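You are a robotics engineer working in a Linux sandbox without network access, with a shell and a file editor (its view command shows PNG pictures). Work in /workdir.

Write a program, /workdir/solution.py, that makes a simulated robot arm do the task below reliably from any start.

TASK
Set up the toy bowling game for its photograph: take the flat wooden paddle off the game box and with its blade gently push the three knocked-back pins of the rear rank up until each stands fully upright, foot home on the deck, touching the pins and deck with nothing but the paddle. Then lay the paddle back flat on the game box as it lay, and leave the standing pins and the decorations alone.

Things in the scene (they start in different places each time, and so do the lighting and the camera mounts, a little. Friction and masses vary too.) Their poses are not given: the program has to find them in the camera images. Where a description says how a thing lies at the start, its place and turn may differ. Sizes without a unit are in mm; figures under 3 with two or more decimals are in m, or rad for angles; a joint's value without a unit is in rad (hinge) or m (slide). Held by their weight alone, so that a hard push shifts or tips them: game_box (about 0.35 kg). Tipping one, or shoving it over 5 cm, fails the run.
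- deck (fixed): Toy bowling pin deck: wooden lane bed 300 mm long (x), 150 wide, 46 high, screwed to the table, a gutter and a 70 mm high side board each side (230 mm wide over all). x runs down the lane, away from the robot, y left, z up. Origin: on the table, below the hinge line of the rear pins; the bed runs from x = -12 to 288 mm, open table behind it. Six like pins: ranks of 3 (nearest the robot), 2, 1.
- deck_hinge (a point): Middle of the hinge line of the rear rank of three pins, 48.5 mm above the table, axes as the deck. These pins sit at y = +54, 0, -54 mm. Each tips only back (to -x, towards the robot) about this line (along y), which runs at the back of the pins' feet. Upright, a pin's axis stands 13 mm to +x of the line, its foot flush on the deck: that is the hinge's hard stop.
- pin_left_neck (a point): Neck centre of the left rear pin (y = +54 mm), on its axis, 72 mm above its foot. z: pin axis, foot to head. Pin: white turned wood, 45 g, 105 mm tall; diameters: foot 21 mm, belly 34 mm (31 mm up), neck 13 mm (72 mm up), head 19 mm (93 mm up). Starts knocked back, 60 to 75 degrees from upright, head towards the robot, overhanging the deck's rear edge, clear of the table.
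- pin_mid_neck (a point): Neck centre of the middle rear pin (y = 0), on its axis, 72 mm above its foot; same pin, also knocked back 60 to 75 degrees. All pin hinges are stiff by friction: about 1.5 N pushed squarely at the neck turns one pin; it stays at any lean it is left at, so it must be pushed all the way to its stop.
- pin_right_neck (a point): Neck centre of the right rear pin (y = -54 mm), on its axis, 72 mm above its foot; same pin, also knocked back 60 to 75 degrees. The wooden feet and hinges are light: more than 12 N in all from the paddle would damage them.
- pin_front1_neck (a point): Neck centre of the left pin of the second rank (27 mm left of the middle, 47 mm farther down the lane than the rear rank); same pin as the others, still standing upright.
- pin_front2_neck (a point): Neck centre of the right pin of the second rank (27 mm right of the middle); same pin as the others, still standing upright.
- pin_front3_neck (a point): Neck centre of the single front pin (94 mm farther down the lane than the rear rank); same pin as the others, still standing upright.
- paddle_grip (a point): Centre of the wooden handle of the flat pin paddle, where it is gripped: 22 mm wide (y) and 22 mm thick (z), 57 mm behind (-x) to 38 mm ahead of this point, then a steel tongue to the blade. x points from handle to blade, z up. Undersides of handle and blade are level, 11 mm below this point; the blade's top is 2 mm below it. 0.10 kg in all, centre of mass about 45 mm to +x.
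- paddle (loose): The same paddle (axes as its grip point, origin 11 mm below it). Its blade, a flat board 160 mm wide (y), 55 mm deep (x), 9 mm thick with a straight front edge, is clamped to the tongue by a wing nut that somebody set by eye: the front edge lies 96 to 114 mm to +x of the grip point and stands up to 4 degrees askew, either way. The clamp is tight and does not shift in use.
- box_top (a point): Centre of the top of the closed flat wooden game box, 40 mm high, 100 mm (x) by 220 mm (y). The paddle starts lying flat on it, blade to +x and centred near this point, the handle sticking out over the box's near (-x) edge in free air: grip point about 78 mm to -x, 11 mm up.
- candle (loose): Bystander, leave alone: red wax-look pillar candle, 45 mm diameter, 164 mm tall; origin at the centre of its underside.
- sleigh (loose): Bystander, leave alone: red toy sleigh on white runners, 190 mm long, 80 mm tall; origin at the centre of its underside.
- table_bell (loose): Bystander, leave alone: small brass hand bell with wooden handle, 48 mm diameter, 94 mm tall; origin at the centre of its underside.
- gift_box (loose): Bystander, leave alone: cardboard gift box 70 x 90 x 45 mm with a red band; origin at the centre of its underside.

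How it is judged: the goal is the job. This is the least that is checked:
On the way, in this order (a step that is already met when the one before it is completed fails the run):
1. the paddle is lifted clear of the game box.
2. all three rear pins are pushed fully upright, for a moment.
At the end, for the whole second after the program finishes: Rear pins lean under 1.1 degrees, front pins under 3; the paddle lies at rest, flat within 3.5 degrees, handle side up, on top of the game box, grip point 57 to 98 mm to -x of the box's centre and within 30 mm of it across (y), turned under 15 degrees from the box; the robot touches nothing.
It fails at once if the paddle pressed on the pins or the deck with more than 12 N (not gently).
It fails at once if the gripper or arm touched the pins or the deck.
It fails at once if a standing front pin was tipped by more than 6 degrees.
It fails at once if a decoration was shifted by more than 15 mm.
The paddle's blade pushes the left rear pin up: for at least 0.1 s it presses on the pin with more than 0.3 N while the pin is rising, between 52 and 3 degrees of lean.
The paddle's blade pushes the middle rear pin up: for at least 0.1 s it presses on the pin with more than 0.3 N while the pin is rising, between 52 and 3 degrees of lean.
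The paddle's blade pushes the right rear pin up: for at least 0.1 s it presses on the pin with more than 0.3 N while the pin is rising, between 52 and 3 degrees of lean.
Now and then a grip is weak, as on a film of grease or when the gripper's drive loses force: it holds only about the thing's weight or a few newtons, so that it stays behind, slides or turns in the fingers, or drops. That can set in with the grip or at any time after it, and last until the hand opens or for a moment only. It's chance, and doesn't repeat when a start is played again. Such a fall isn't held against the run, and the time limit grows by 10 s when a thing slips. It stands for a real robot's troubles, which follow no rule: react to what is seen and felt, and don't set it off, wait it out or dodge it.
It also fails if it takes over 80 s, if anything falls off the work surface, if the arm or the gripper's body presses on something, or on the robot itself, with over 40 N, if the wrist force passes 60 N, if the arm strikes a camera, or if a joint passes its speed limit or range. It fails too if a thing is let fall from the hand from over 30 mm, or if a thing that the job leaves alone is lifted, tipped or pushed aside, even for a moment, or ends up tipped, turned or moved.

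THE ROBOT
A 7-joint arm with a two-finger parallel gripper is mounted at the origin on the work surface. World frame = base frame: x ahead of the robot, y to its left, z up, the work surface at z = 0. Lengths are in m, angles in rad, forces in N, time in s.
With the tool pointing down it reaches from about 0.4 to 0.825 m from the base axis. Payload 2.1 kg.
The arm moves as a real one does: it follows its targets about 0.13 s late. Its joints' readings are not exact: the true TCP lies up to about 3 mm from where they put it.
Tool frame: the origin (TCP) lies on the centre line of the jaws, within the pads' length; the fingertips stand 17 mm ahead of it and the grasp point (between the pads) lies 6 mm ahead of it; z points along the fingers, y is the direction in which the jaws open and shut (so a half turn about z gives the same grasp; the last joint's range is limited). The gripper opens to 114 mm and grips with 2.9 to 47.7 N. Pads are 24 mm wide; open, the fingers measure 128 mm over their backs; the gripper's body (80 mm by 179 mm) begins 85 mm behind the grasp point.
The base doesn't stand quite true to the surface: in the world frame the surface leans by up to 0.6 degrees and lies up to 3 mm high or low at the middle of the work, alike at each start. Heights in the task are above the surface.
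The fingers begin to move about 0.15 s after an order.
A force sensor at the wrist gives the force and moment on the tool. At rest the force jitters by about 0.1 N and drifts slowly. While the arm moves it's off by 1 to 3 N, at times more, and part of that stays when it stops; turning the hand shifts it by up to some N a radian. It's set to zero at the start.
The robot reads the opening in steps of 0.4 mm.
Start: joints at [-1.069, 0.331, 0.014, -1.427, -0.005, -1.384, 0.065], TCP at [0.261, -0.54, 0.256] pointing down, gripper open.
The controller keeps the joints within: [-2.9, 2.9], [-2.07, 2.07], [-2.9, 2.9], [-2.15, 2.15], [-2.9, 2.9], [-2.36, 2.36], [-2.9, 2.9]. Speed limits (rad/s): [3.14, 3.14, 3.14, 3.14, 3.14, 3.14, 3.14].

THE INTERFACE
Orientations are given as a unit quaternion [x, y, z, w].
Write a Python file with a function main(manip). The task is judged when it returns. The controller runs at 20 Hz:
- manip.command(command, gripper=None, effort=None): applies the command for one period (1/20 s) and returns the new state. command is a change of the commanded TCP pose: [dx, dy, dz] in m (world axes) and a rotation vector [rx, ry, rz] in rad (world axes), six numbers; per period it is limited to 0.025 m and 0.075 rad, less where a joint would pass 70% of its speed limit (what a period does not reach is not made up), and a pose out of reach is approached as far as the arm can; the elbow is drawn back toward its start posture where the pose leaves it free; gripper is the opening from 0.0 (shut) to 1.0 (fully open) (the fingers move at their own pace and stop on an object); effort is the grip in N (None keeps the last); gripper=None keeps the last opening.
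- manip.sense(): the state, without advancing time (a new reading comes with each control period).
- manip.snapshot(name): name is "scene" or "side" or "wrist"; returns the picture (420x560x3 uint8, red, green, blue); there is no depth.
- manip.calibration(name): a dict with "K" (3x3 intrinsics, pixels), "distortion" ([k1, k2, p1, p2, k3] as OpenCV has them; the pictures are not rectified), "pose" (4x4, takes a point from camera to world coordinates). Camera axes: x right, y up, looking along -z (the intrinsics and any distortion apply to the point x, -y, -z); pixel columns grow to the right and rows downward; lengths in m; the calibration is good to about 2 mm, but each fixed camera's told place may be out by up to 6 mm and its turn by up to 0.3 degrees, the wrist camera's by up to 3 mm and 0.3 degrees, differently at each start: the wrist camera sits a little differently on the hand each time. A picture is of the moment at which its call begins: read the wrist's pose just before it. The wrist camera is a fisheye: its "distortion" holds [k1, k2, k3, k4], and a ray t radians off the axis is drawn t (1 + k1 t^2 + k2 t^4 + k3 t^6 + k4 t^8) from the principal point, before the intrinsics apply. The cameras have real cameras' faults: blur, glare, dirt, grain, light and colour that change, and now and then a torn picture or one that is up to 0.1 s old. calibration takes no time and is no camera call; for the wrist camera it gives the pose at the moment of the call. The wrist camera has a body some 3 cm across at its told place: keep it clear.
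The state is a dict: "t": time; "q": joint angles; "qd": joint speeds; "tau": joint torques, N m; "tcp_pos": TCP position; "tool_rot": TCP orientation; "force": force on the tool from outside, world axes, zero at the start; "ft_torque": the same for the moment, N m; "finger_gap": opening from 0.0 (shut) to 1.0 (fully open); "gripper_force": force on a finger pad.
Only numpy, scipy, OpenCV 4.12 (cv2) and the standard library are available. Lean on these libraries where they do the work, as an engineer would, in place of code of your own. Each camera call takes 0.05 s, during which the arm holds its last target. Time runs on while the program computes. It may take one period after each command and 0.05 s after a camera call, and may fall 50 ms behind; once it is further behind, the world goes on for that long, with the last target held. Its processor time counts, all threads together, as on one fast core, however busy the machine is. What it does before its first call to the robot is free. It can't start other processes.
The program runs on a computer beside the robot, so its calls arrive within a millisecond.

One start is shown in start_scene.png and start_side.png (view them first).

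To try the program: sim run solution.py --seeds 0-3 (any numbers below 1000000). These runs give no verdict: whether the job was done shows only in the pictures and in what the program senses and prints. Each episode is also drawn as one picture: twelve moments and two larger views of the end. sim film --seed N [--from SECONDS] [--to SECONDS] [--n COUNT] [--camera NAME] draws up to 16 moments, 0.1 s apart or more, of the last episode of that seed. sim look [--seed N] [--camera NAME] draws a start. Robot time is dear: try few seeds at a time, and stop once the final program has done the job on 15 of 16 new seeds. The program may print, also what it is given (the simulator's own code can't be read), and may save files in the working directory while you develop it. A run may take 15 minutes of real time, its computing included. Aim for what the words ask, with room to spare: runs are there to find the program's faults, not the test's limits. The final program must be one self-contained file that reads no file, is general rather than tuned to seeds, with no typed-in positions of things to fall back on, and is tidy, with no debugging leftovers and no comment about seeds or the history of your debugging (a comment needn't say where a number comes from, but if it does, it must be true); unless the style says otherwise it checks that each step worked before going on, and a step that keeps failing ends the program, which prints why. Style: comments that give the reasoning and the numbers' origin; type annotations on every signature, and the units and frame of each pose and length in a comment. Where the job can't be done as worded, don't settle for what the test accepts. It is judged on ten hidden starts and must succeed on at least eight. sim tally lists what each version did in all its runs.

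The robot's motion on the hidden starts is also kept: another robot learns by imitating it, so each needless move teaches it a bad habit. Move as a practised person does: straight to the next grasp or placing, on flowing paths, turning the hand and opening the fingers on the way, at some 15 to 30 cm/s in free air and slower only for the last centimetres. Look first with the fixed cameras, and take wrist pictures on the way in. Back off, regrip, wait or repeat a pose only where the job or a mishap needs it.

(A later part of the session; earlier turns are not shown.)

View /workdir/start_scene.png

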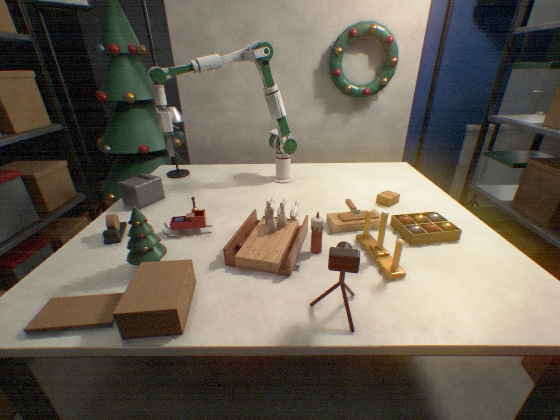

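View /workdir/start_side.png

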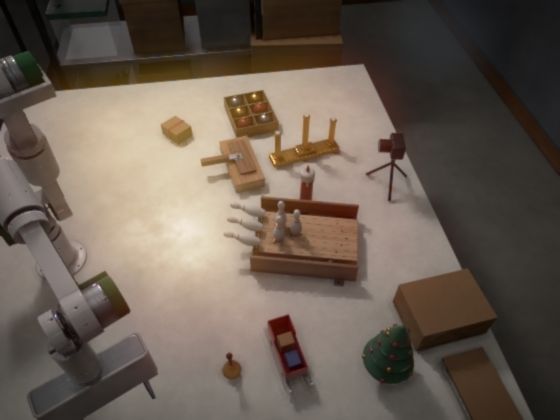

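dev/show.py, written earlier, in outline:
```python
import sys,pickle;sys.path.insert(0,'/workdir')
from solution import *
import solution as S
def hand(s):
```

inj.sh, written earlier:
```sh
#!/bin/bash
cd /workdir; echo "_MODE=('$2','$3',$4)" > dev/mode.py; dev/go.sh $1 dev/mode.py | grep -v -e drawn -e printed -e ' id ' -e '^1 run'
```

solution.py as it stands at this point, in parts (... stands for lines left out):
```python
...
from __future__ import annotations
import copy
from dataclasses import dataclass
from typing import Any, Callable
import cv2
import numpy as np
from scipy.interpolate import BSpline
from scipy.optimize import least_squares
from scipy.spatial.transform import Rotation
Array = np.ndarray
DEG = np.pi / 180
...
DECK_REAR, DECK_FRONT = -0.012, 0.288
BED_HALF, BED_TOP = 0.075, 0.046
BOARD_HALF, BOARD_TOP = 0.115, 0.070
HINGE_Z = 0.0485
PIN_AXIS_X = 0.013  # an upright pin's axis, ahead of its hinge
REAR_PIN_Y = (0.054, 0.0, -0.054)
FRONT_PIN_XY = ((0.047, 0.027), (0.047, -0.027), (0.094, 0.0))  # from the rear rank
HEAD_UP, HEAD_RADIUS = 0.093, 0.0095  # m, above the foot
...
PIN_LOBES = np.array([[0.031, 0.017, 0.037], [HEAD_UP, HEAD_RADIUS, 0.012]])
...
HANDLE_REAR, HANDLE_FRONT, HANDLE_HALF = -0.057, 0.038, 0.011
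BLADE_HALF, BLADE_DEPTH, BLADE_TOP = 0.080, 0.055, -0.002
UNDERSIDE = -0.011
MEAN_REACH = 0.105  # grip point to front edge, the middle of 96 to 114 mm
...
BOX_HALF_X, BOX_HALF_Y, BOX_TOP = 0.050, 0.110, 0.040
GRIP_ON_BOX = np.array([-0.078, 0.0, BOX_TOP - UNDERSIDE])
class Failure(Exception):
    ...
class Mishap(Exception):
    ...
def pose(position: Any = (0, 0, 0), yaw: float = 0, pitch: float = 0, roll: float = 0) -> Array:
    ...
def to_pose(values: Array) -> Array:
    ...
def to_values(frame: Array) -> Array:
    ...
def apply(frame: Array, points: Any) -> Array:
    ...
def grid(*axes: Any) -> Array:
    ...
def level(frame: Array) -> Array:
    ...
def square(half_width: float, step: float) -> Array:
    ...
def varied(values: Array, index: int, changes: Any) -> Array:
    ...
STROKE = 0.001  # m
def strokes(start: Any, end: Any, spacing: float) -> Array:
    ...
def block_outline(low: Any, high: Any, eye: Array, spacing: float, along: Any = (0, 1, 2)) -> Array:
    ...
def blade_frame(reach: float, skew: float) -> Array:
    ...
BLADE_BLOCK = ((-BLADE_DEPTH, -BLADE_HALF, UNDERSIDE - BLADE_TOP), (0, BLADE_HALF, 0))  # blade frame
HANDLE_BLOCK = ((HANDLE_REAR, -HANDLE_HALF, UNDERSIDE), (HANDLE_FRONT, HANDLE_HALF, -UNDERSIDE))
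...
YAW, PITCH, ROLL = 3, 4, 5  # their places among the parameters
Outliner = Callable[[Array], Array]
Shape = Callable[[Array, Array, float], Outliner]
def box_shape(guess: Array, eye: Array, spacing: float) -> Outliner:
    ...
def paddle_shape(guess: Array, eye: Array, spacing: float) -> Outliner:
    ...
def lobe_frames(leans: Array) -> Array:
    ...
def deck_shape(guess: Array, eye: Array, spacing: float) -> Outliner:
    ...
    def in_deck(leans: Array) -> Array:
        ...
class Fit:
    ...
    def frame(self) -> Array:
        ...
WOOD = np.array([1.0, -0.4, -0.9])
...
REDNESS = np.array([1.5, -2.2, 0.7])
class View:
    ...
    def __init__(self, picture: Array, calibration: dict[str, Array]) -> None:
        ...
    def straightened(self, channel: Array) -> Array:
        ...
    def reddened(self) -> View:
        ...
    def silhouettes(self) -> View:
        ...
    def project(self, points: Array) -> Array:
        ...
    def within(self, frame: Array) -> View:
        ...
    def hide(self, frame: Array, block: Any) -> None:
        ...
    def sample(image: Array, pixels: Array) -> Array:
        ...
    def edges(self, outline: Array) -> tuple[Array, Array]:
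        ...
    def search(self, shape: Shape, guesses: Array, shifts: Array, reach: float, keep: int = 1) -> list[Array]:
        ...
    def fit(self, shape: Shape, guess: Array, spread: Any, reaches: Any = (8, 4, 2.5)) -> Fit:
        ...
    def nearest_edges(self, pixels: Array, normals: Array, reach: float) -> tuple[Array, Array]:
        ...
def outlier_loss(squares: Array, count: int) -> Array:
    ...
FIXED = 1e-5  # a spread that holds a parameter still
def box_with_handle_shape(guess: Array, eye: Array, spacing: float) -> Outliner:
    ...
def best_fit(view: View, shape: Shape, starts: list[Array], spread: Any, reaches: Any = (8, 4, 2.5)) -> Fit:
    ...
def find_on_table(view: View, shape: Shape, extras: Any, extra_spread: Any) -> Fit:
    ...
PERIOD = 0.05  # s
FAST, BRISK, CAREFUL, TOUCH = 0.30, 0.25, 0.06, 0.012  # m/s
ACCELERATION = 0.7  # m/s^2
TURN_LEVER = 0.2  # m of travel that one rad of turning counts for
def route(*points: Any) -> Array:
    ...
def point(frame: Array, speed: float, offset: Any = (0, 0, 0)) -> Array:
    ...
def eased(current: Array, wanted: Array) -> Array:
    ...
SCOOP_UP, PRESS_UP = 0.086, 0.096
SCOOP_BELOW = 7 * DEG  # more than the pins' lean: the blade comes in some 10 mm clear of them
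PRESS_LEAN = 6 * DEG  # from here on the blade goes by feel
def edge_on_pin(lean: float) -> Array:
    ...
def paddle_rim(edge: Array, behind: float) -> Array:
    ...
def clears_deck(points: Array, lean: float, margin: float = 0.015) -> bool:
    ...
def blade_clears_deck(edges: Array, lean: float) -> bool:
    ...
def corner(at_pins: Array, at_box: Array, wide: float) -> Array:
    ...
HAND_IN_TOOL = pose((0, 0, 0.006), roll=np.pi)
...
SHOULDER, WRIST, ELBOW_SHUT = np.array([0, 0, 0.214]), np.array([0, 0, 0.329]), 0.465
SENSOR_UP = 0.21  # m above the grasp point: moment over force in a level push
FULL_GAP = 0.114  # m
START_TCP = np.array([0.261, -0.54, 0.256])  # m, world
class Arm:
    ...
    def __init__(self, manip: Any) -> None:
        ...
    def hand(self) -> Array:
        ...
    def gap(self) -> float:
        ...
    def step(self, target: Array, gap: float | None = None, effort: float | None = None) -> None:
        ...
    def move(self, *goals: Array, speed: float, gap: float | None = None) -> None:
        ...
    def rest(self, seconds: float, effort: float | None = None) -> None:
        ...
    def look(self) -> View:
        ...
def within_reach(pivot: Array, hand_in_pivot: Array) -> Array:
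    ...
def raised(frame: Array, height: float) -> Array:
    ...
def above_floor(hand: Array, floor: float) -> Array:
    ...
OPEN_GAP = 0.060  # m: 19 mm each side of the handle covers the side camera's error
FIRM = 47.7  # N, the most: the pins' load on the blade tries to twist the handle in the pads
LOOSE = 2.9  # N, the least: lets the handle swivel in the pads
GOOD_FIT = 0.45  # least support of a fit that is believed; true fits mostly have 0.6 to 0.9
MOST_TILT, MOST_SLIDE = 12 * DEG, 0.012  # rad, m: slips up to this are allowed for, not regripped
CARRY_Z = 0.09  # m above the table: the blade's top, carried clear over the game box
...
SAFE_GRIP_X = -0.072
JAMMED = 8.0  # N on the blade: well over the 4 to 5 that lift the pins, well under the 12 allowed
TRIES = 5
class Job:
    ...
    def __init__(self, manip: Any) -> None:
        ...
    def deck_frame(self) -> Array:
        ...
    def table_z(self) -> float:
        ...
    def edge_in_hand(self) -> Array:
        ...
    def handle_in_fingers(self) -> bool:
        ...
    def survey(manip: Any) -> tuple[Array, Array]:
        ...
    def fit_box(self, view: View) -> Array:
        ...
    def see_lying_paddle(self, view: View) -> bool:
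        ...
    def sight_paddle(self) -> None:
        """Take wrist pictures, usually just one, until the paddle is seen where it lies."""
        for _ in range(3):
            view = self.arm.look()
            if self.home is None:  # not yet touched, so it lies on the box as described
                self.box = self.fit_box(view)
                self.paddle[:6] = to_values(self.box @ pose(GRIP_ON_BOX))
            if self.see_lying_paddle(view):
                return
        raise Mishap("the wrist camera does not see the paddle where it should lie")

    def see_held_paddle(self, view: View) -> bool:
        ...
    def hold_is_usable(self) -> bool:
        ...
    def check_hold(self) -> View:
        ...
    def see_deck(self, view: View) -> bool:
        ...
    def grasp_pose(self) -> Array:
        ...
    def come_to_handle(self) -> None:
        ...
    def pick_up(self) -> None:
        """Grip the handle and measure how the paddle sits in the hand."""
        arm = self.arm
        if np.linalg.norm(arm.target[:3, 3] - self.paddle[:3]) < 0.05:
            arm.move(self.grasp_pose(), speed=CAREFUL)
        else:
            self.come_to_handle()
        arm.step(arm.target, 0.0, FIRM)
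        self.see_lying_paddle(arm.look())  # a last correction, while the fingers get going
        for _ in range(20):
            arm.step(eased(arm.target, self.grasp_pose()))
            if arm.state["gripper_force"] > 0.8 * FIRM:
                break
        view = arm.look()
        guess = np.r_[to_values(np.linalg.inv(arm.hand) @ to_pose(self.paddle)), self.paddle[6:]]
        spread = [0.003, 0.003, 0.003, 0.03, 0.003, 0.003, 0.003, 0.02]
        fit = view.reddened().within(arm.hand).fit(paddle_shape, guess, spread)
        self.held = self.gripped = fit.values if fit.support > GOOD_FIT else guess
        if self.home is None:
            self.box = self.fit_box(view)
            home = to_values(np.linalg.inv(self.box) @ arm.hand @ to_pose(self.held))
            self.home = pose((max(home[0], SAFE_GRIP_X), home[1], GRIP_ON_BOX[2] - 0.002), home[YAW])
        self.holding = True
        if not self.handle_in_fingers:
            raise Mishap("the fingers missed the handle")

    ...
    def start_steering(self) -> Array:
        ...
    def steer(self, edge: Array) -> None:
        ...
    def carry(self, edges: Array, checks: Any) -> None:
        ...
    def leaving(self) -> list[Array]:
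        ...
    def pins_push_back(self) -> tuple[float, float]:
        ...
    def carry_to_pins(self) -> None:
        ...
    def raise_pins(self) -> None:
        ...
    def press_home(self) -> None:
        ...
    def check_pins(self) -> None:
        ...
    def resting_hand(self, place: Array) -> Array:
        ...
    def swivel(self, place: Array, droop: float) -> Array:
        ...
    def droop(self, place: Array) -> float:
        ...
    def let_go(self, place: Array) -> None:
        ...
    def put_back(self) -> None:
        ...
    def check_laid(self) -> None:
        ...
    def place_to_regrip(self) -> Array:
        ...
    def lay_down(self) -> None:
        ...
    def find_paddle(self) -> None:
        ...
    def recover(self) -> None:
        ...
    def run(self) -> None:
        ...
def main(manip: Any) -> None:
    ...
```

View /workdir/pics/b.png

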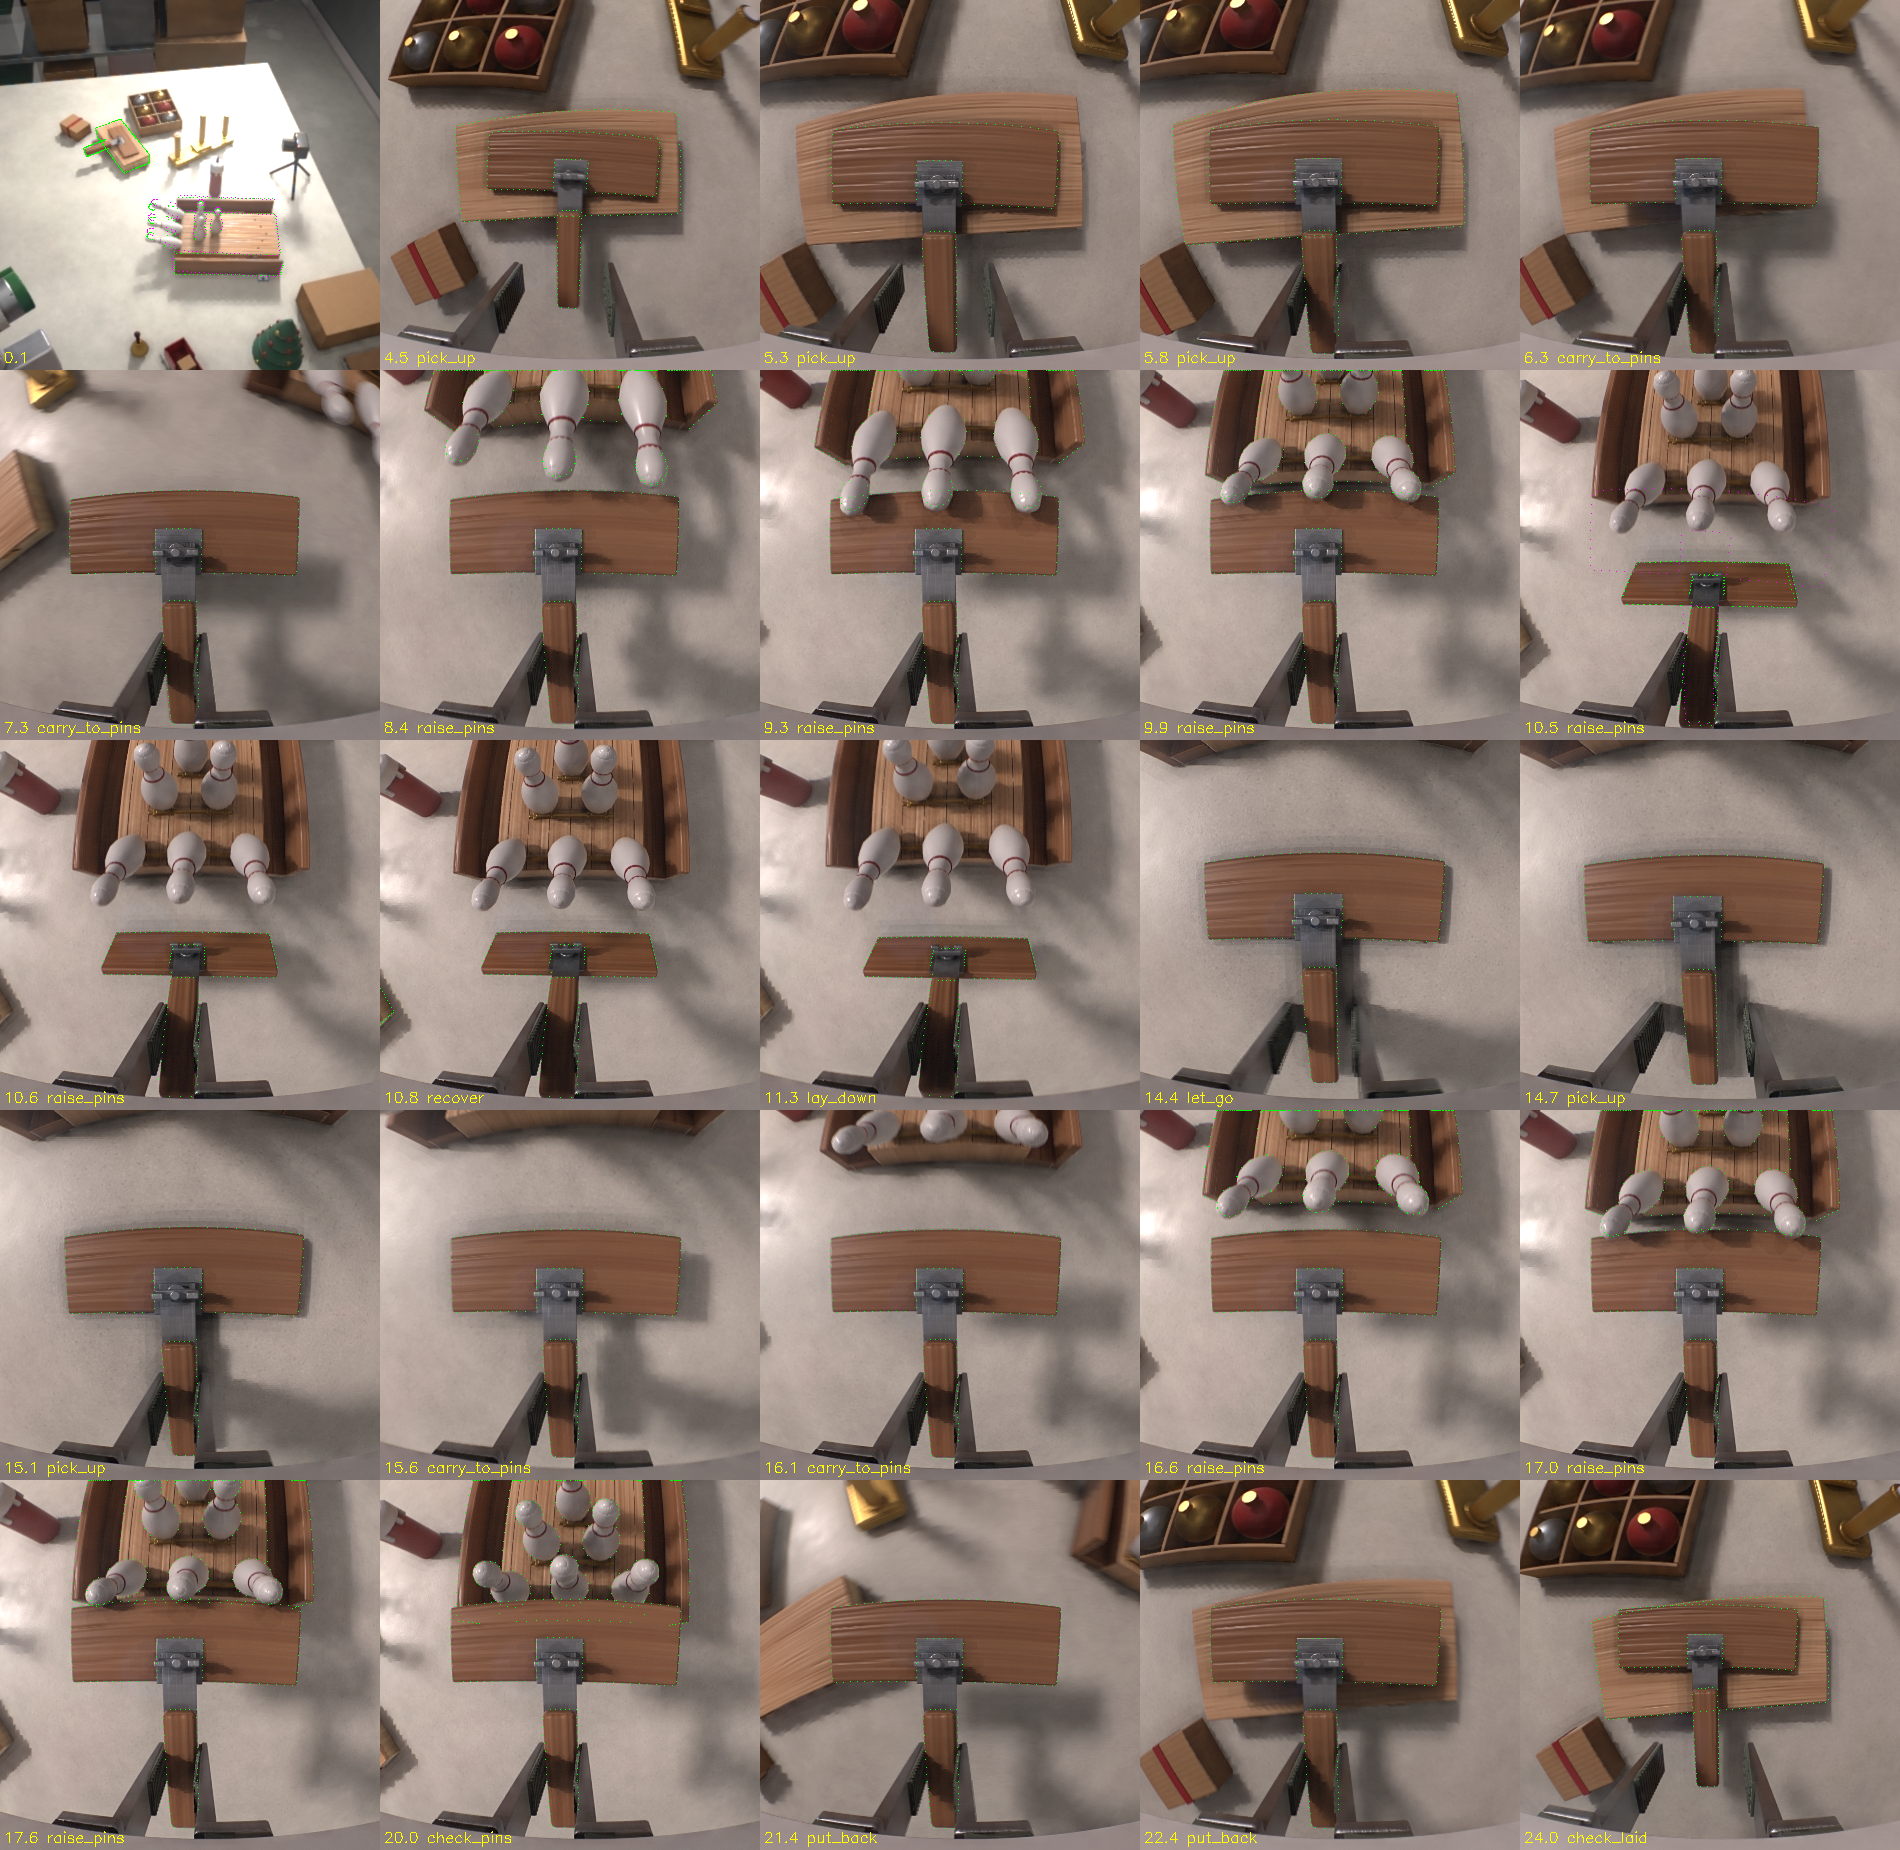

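```bash
cd /workdir/dev && python3 - <<'E'
from show import *
log,pics=pickle.load(open(f'/workdir/data/s9.pkl','rb'))
for s in log:
    if np.linalg.norm(s['force'])>8:print('%.2f'%s['t'],s['tag'],s['tcp_pos'].round(4)*1e3,s['force'].tolist())
E
cd ..; python3 - <<'E'
s=open('dev/tail.py').read()
a='''        box = self.fit_box(view)
        if np.linalg.norm(box[:2, 3] - self.box[:2, 3]) > 0.008:  # more than a far view's error: it was nudged
            self.box = box
'''
b='''        if np.linalg.norm(view.eye[:2] - self.box[:2, 3]) < 0.15:  # m: near enough to have nudged the box
            nudged = self.fit_box(view)
            self.box = raised(nudged, self.box[2, 3] - nudged[2, 3])  # a nudge leaves its height as it was
'''
assert a in s
open('dev/tail.py','w').write(s.replace(a,b))
E
cat dev/head.py dev/tail.py > solution.py; cd dev; python3 - <<'E'
from show import *
log,pics=pickle.load(open(f'/workdir/data/s9.pkl','rb'))
for p in pics[3:9]:print(p['tag'],p['cal']['pose'][:3,3].round(3).tolist(),p['s']['tcp_pos'].round(3).tolist())
E
```

```text
22.77 put_back [420.1 377.8  60.4] [-3.7996995947649523, -1.048145218541161, 13.350026692402754]
22.82 put_back [421.2 378.5  60.3] [-4.230068024854756, -1.3680693872028582, 16.11549401737811]
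22.87 let_go [421.7 378.9  60.3] [-4.229675219943181, -1.7028632970292314, 18.105578096693957]
22.92 let_go [422.2 379.2  60.2] [-5.010366566357712, -1.2634261321851088, 19.485393547863413]
22.97 let_go [422.5 379.4  60.2] [-4.842075560504403, -1.3079632026213788, 20.522248309981265]
23.02 let_go [422.6 379.6  60.2] [-4.557493791876089, -1.607336344943901, 19.279407891051815]
23.07 let_go [422.6 379.6  60.3] [-4.4464258289388, -1.5573570936025805, 18.572902891336927]
23.12 let_go [422.6 379.6  60.3] [-4.488231618382256, -1.3565537149573317, 18.203769815999753]
pick_up [0.486, 0.375, 0.286] [0.408, 0.365, 0.124]
pick_up [0.49, 0.372, 0.222] [0.412, 0.365, 0.059]
pick_up [0.488, 0.371, 0.219] [0.411, 0.364, 0.056]
carry_to_pins [0.488, 0.352, 0.245] [0.41, 0.347, 0.082]
carry_to_pins [0.47, 0.117, 0.252] [0.389, 0.134, 0.091]
raise_pins [0.498, -0.026, 0.235] [0.424, 0.004, 0.073]
```

```bash
cd /workdir && sed -i 's/self.box\[:2, 3\]) < 0.15:  # m: near/self.box[:2, 3]) < 0.2:  # m: near/' dev/tail.py && cat dev/head.py dev/tail.py > solution.py && dev/inj.sh 9 brief raise_pins 30; md5sum solution.py; sim run solution.py --seeds 100-103
```

```text
seed 9: ran (25.42 s, 0.22 s of it while the program computed)
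  peaks (forces smoothed over 0.04 s; joint_speed as a share of its limit): {'wrist_N': 6.99, 'joint_speed': 0.31}
    Trying again: the paddle slipped in the fingers.
    Done: the pins are up and the paddle is back on the box.
    pick_up@0.4 carry_to_pins@5.8 raise_pins@8.4 [brief@10.0] recover@10.6 lay_down@10.9 let_go@11.7 pick_up@14.3 carry_to_pins@15.0 raise_pins@16.4 press_home@18.0 check_pins@19.2 put_back@19.8 let_go@22.6 check_laid@24.1
543416b435e7136cd0bf3d4590986ab8  solution.py
seed 100: ran (17.77 s, 0.23 s of it while the program computed)
  peaks (forces smoothed over 0.04 s; joint_speed as a share of its limit): {'wrist_N': 7.34, 'joint_speed': 0.29}
  printed:
    Done: the pins are up and the paddle is back on the box.
seed 101: ran (16.37 s, 0.27 s of it while the program computed)
  peaks (forces smoothed over 0.04 s; joint_speed as a share of its limit): {'wrist_N': 7.23, 'joint_speed': 0.15}
  printed:
    Done: the pins are up and the paddle is back on the box.
seed 102: ran (16.37 s, 0.23 s of it while the program computed)
  peaks (forces smoothed over 0.04 s; joint_speed as a share of its limit): {'wrist_N': 7.34, 'joint_speed': 0.14}
  printed:
    Done: the pins are up and the paddle is back on the box.
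seed 103: ran (17.18 s, 0.23 s of it while the program computed)
  peaks (forces smoothed over 0.04 s; joint_speed as a share of its limit): {'wrist_N': 6.77, 'joint_speed': 0.22}
  printed:
    Done: the pins are up and the paddle is back on the box.
seed 100 drawn, picture: /workdir/pics/film_59_100.png
seed 101 drawn, picture: /workdir/pics/film_59_101.png
seed 102 drawn, picture: /workdir/pics/film_59_102.png
seed 103 drawn, picture: /workdir/pics/film_59_103.png
4 run
```

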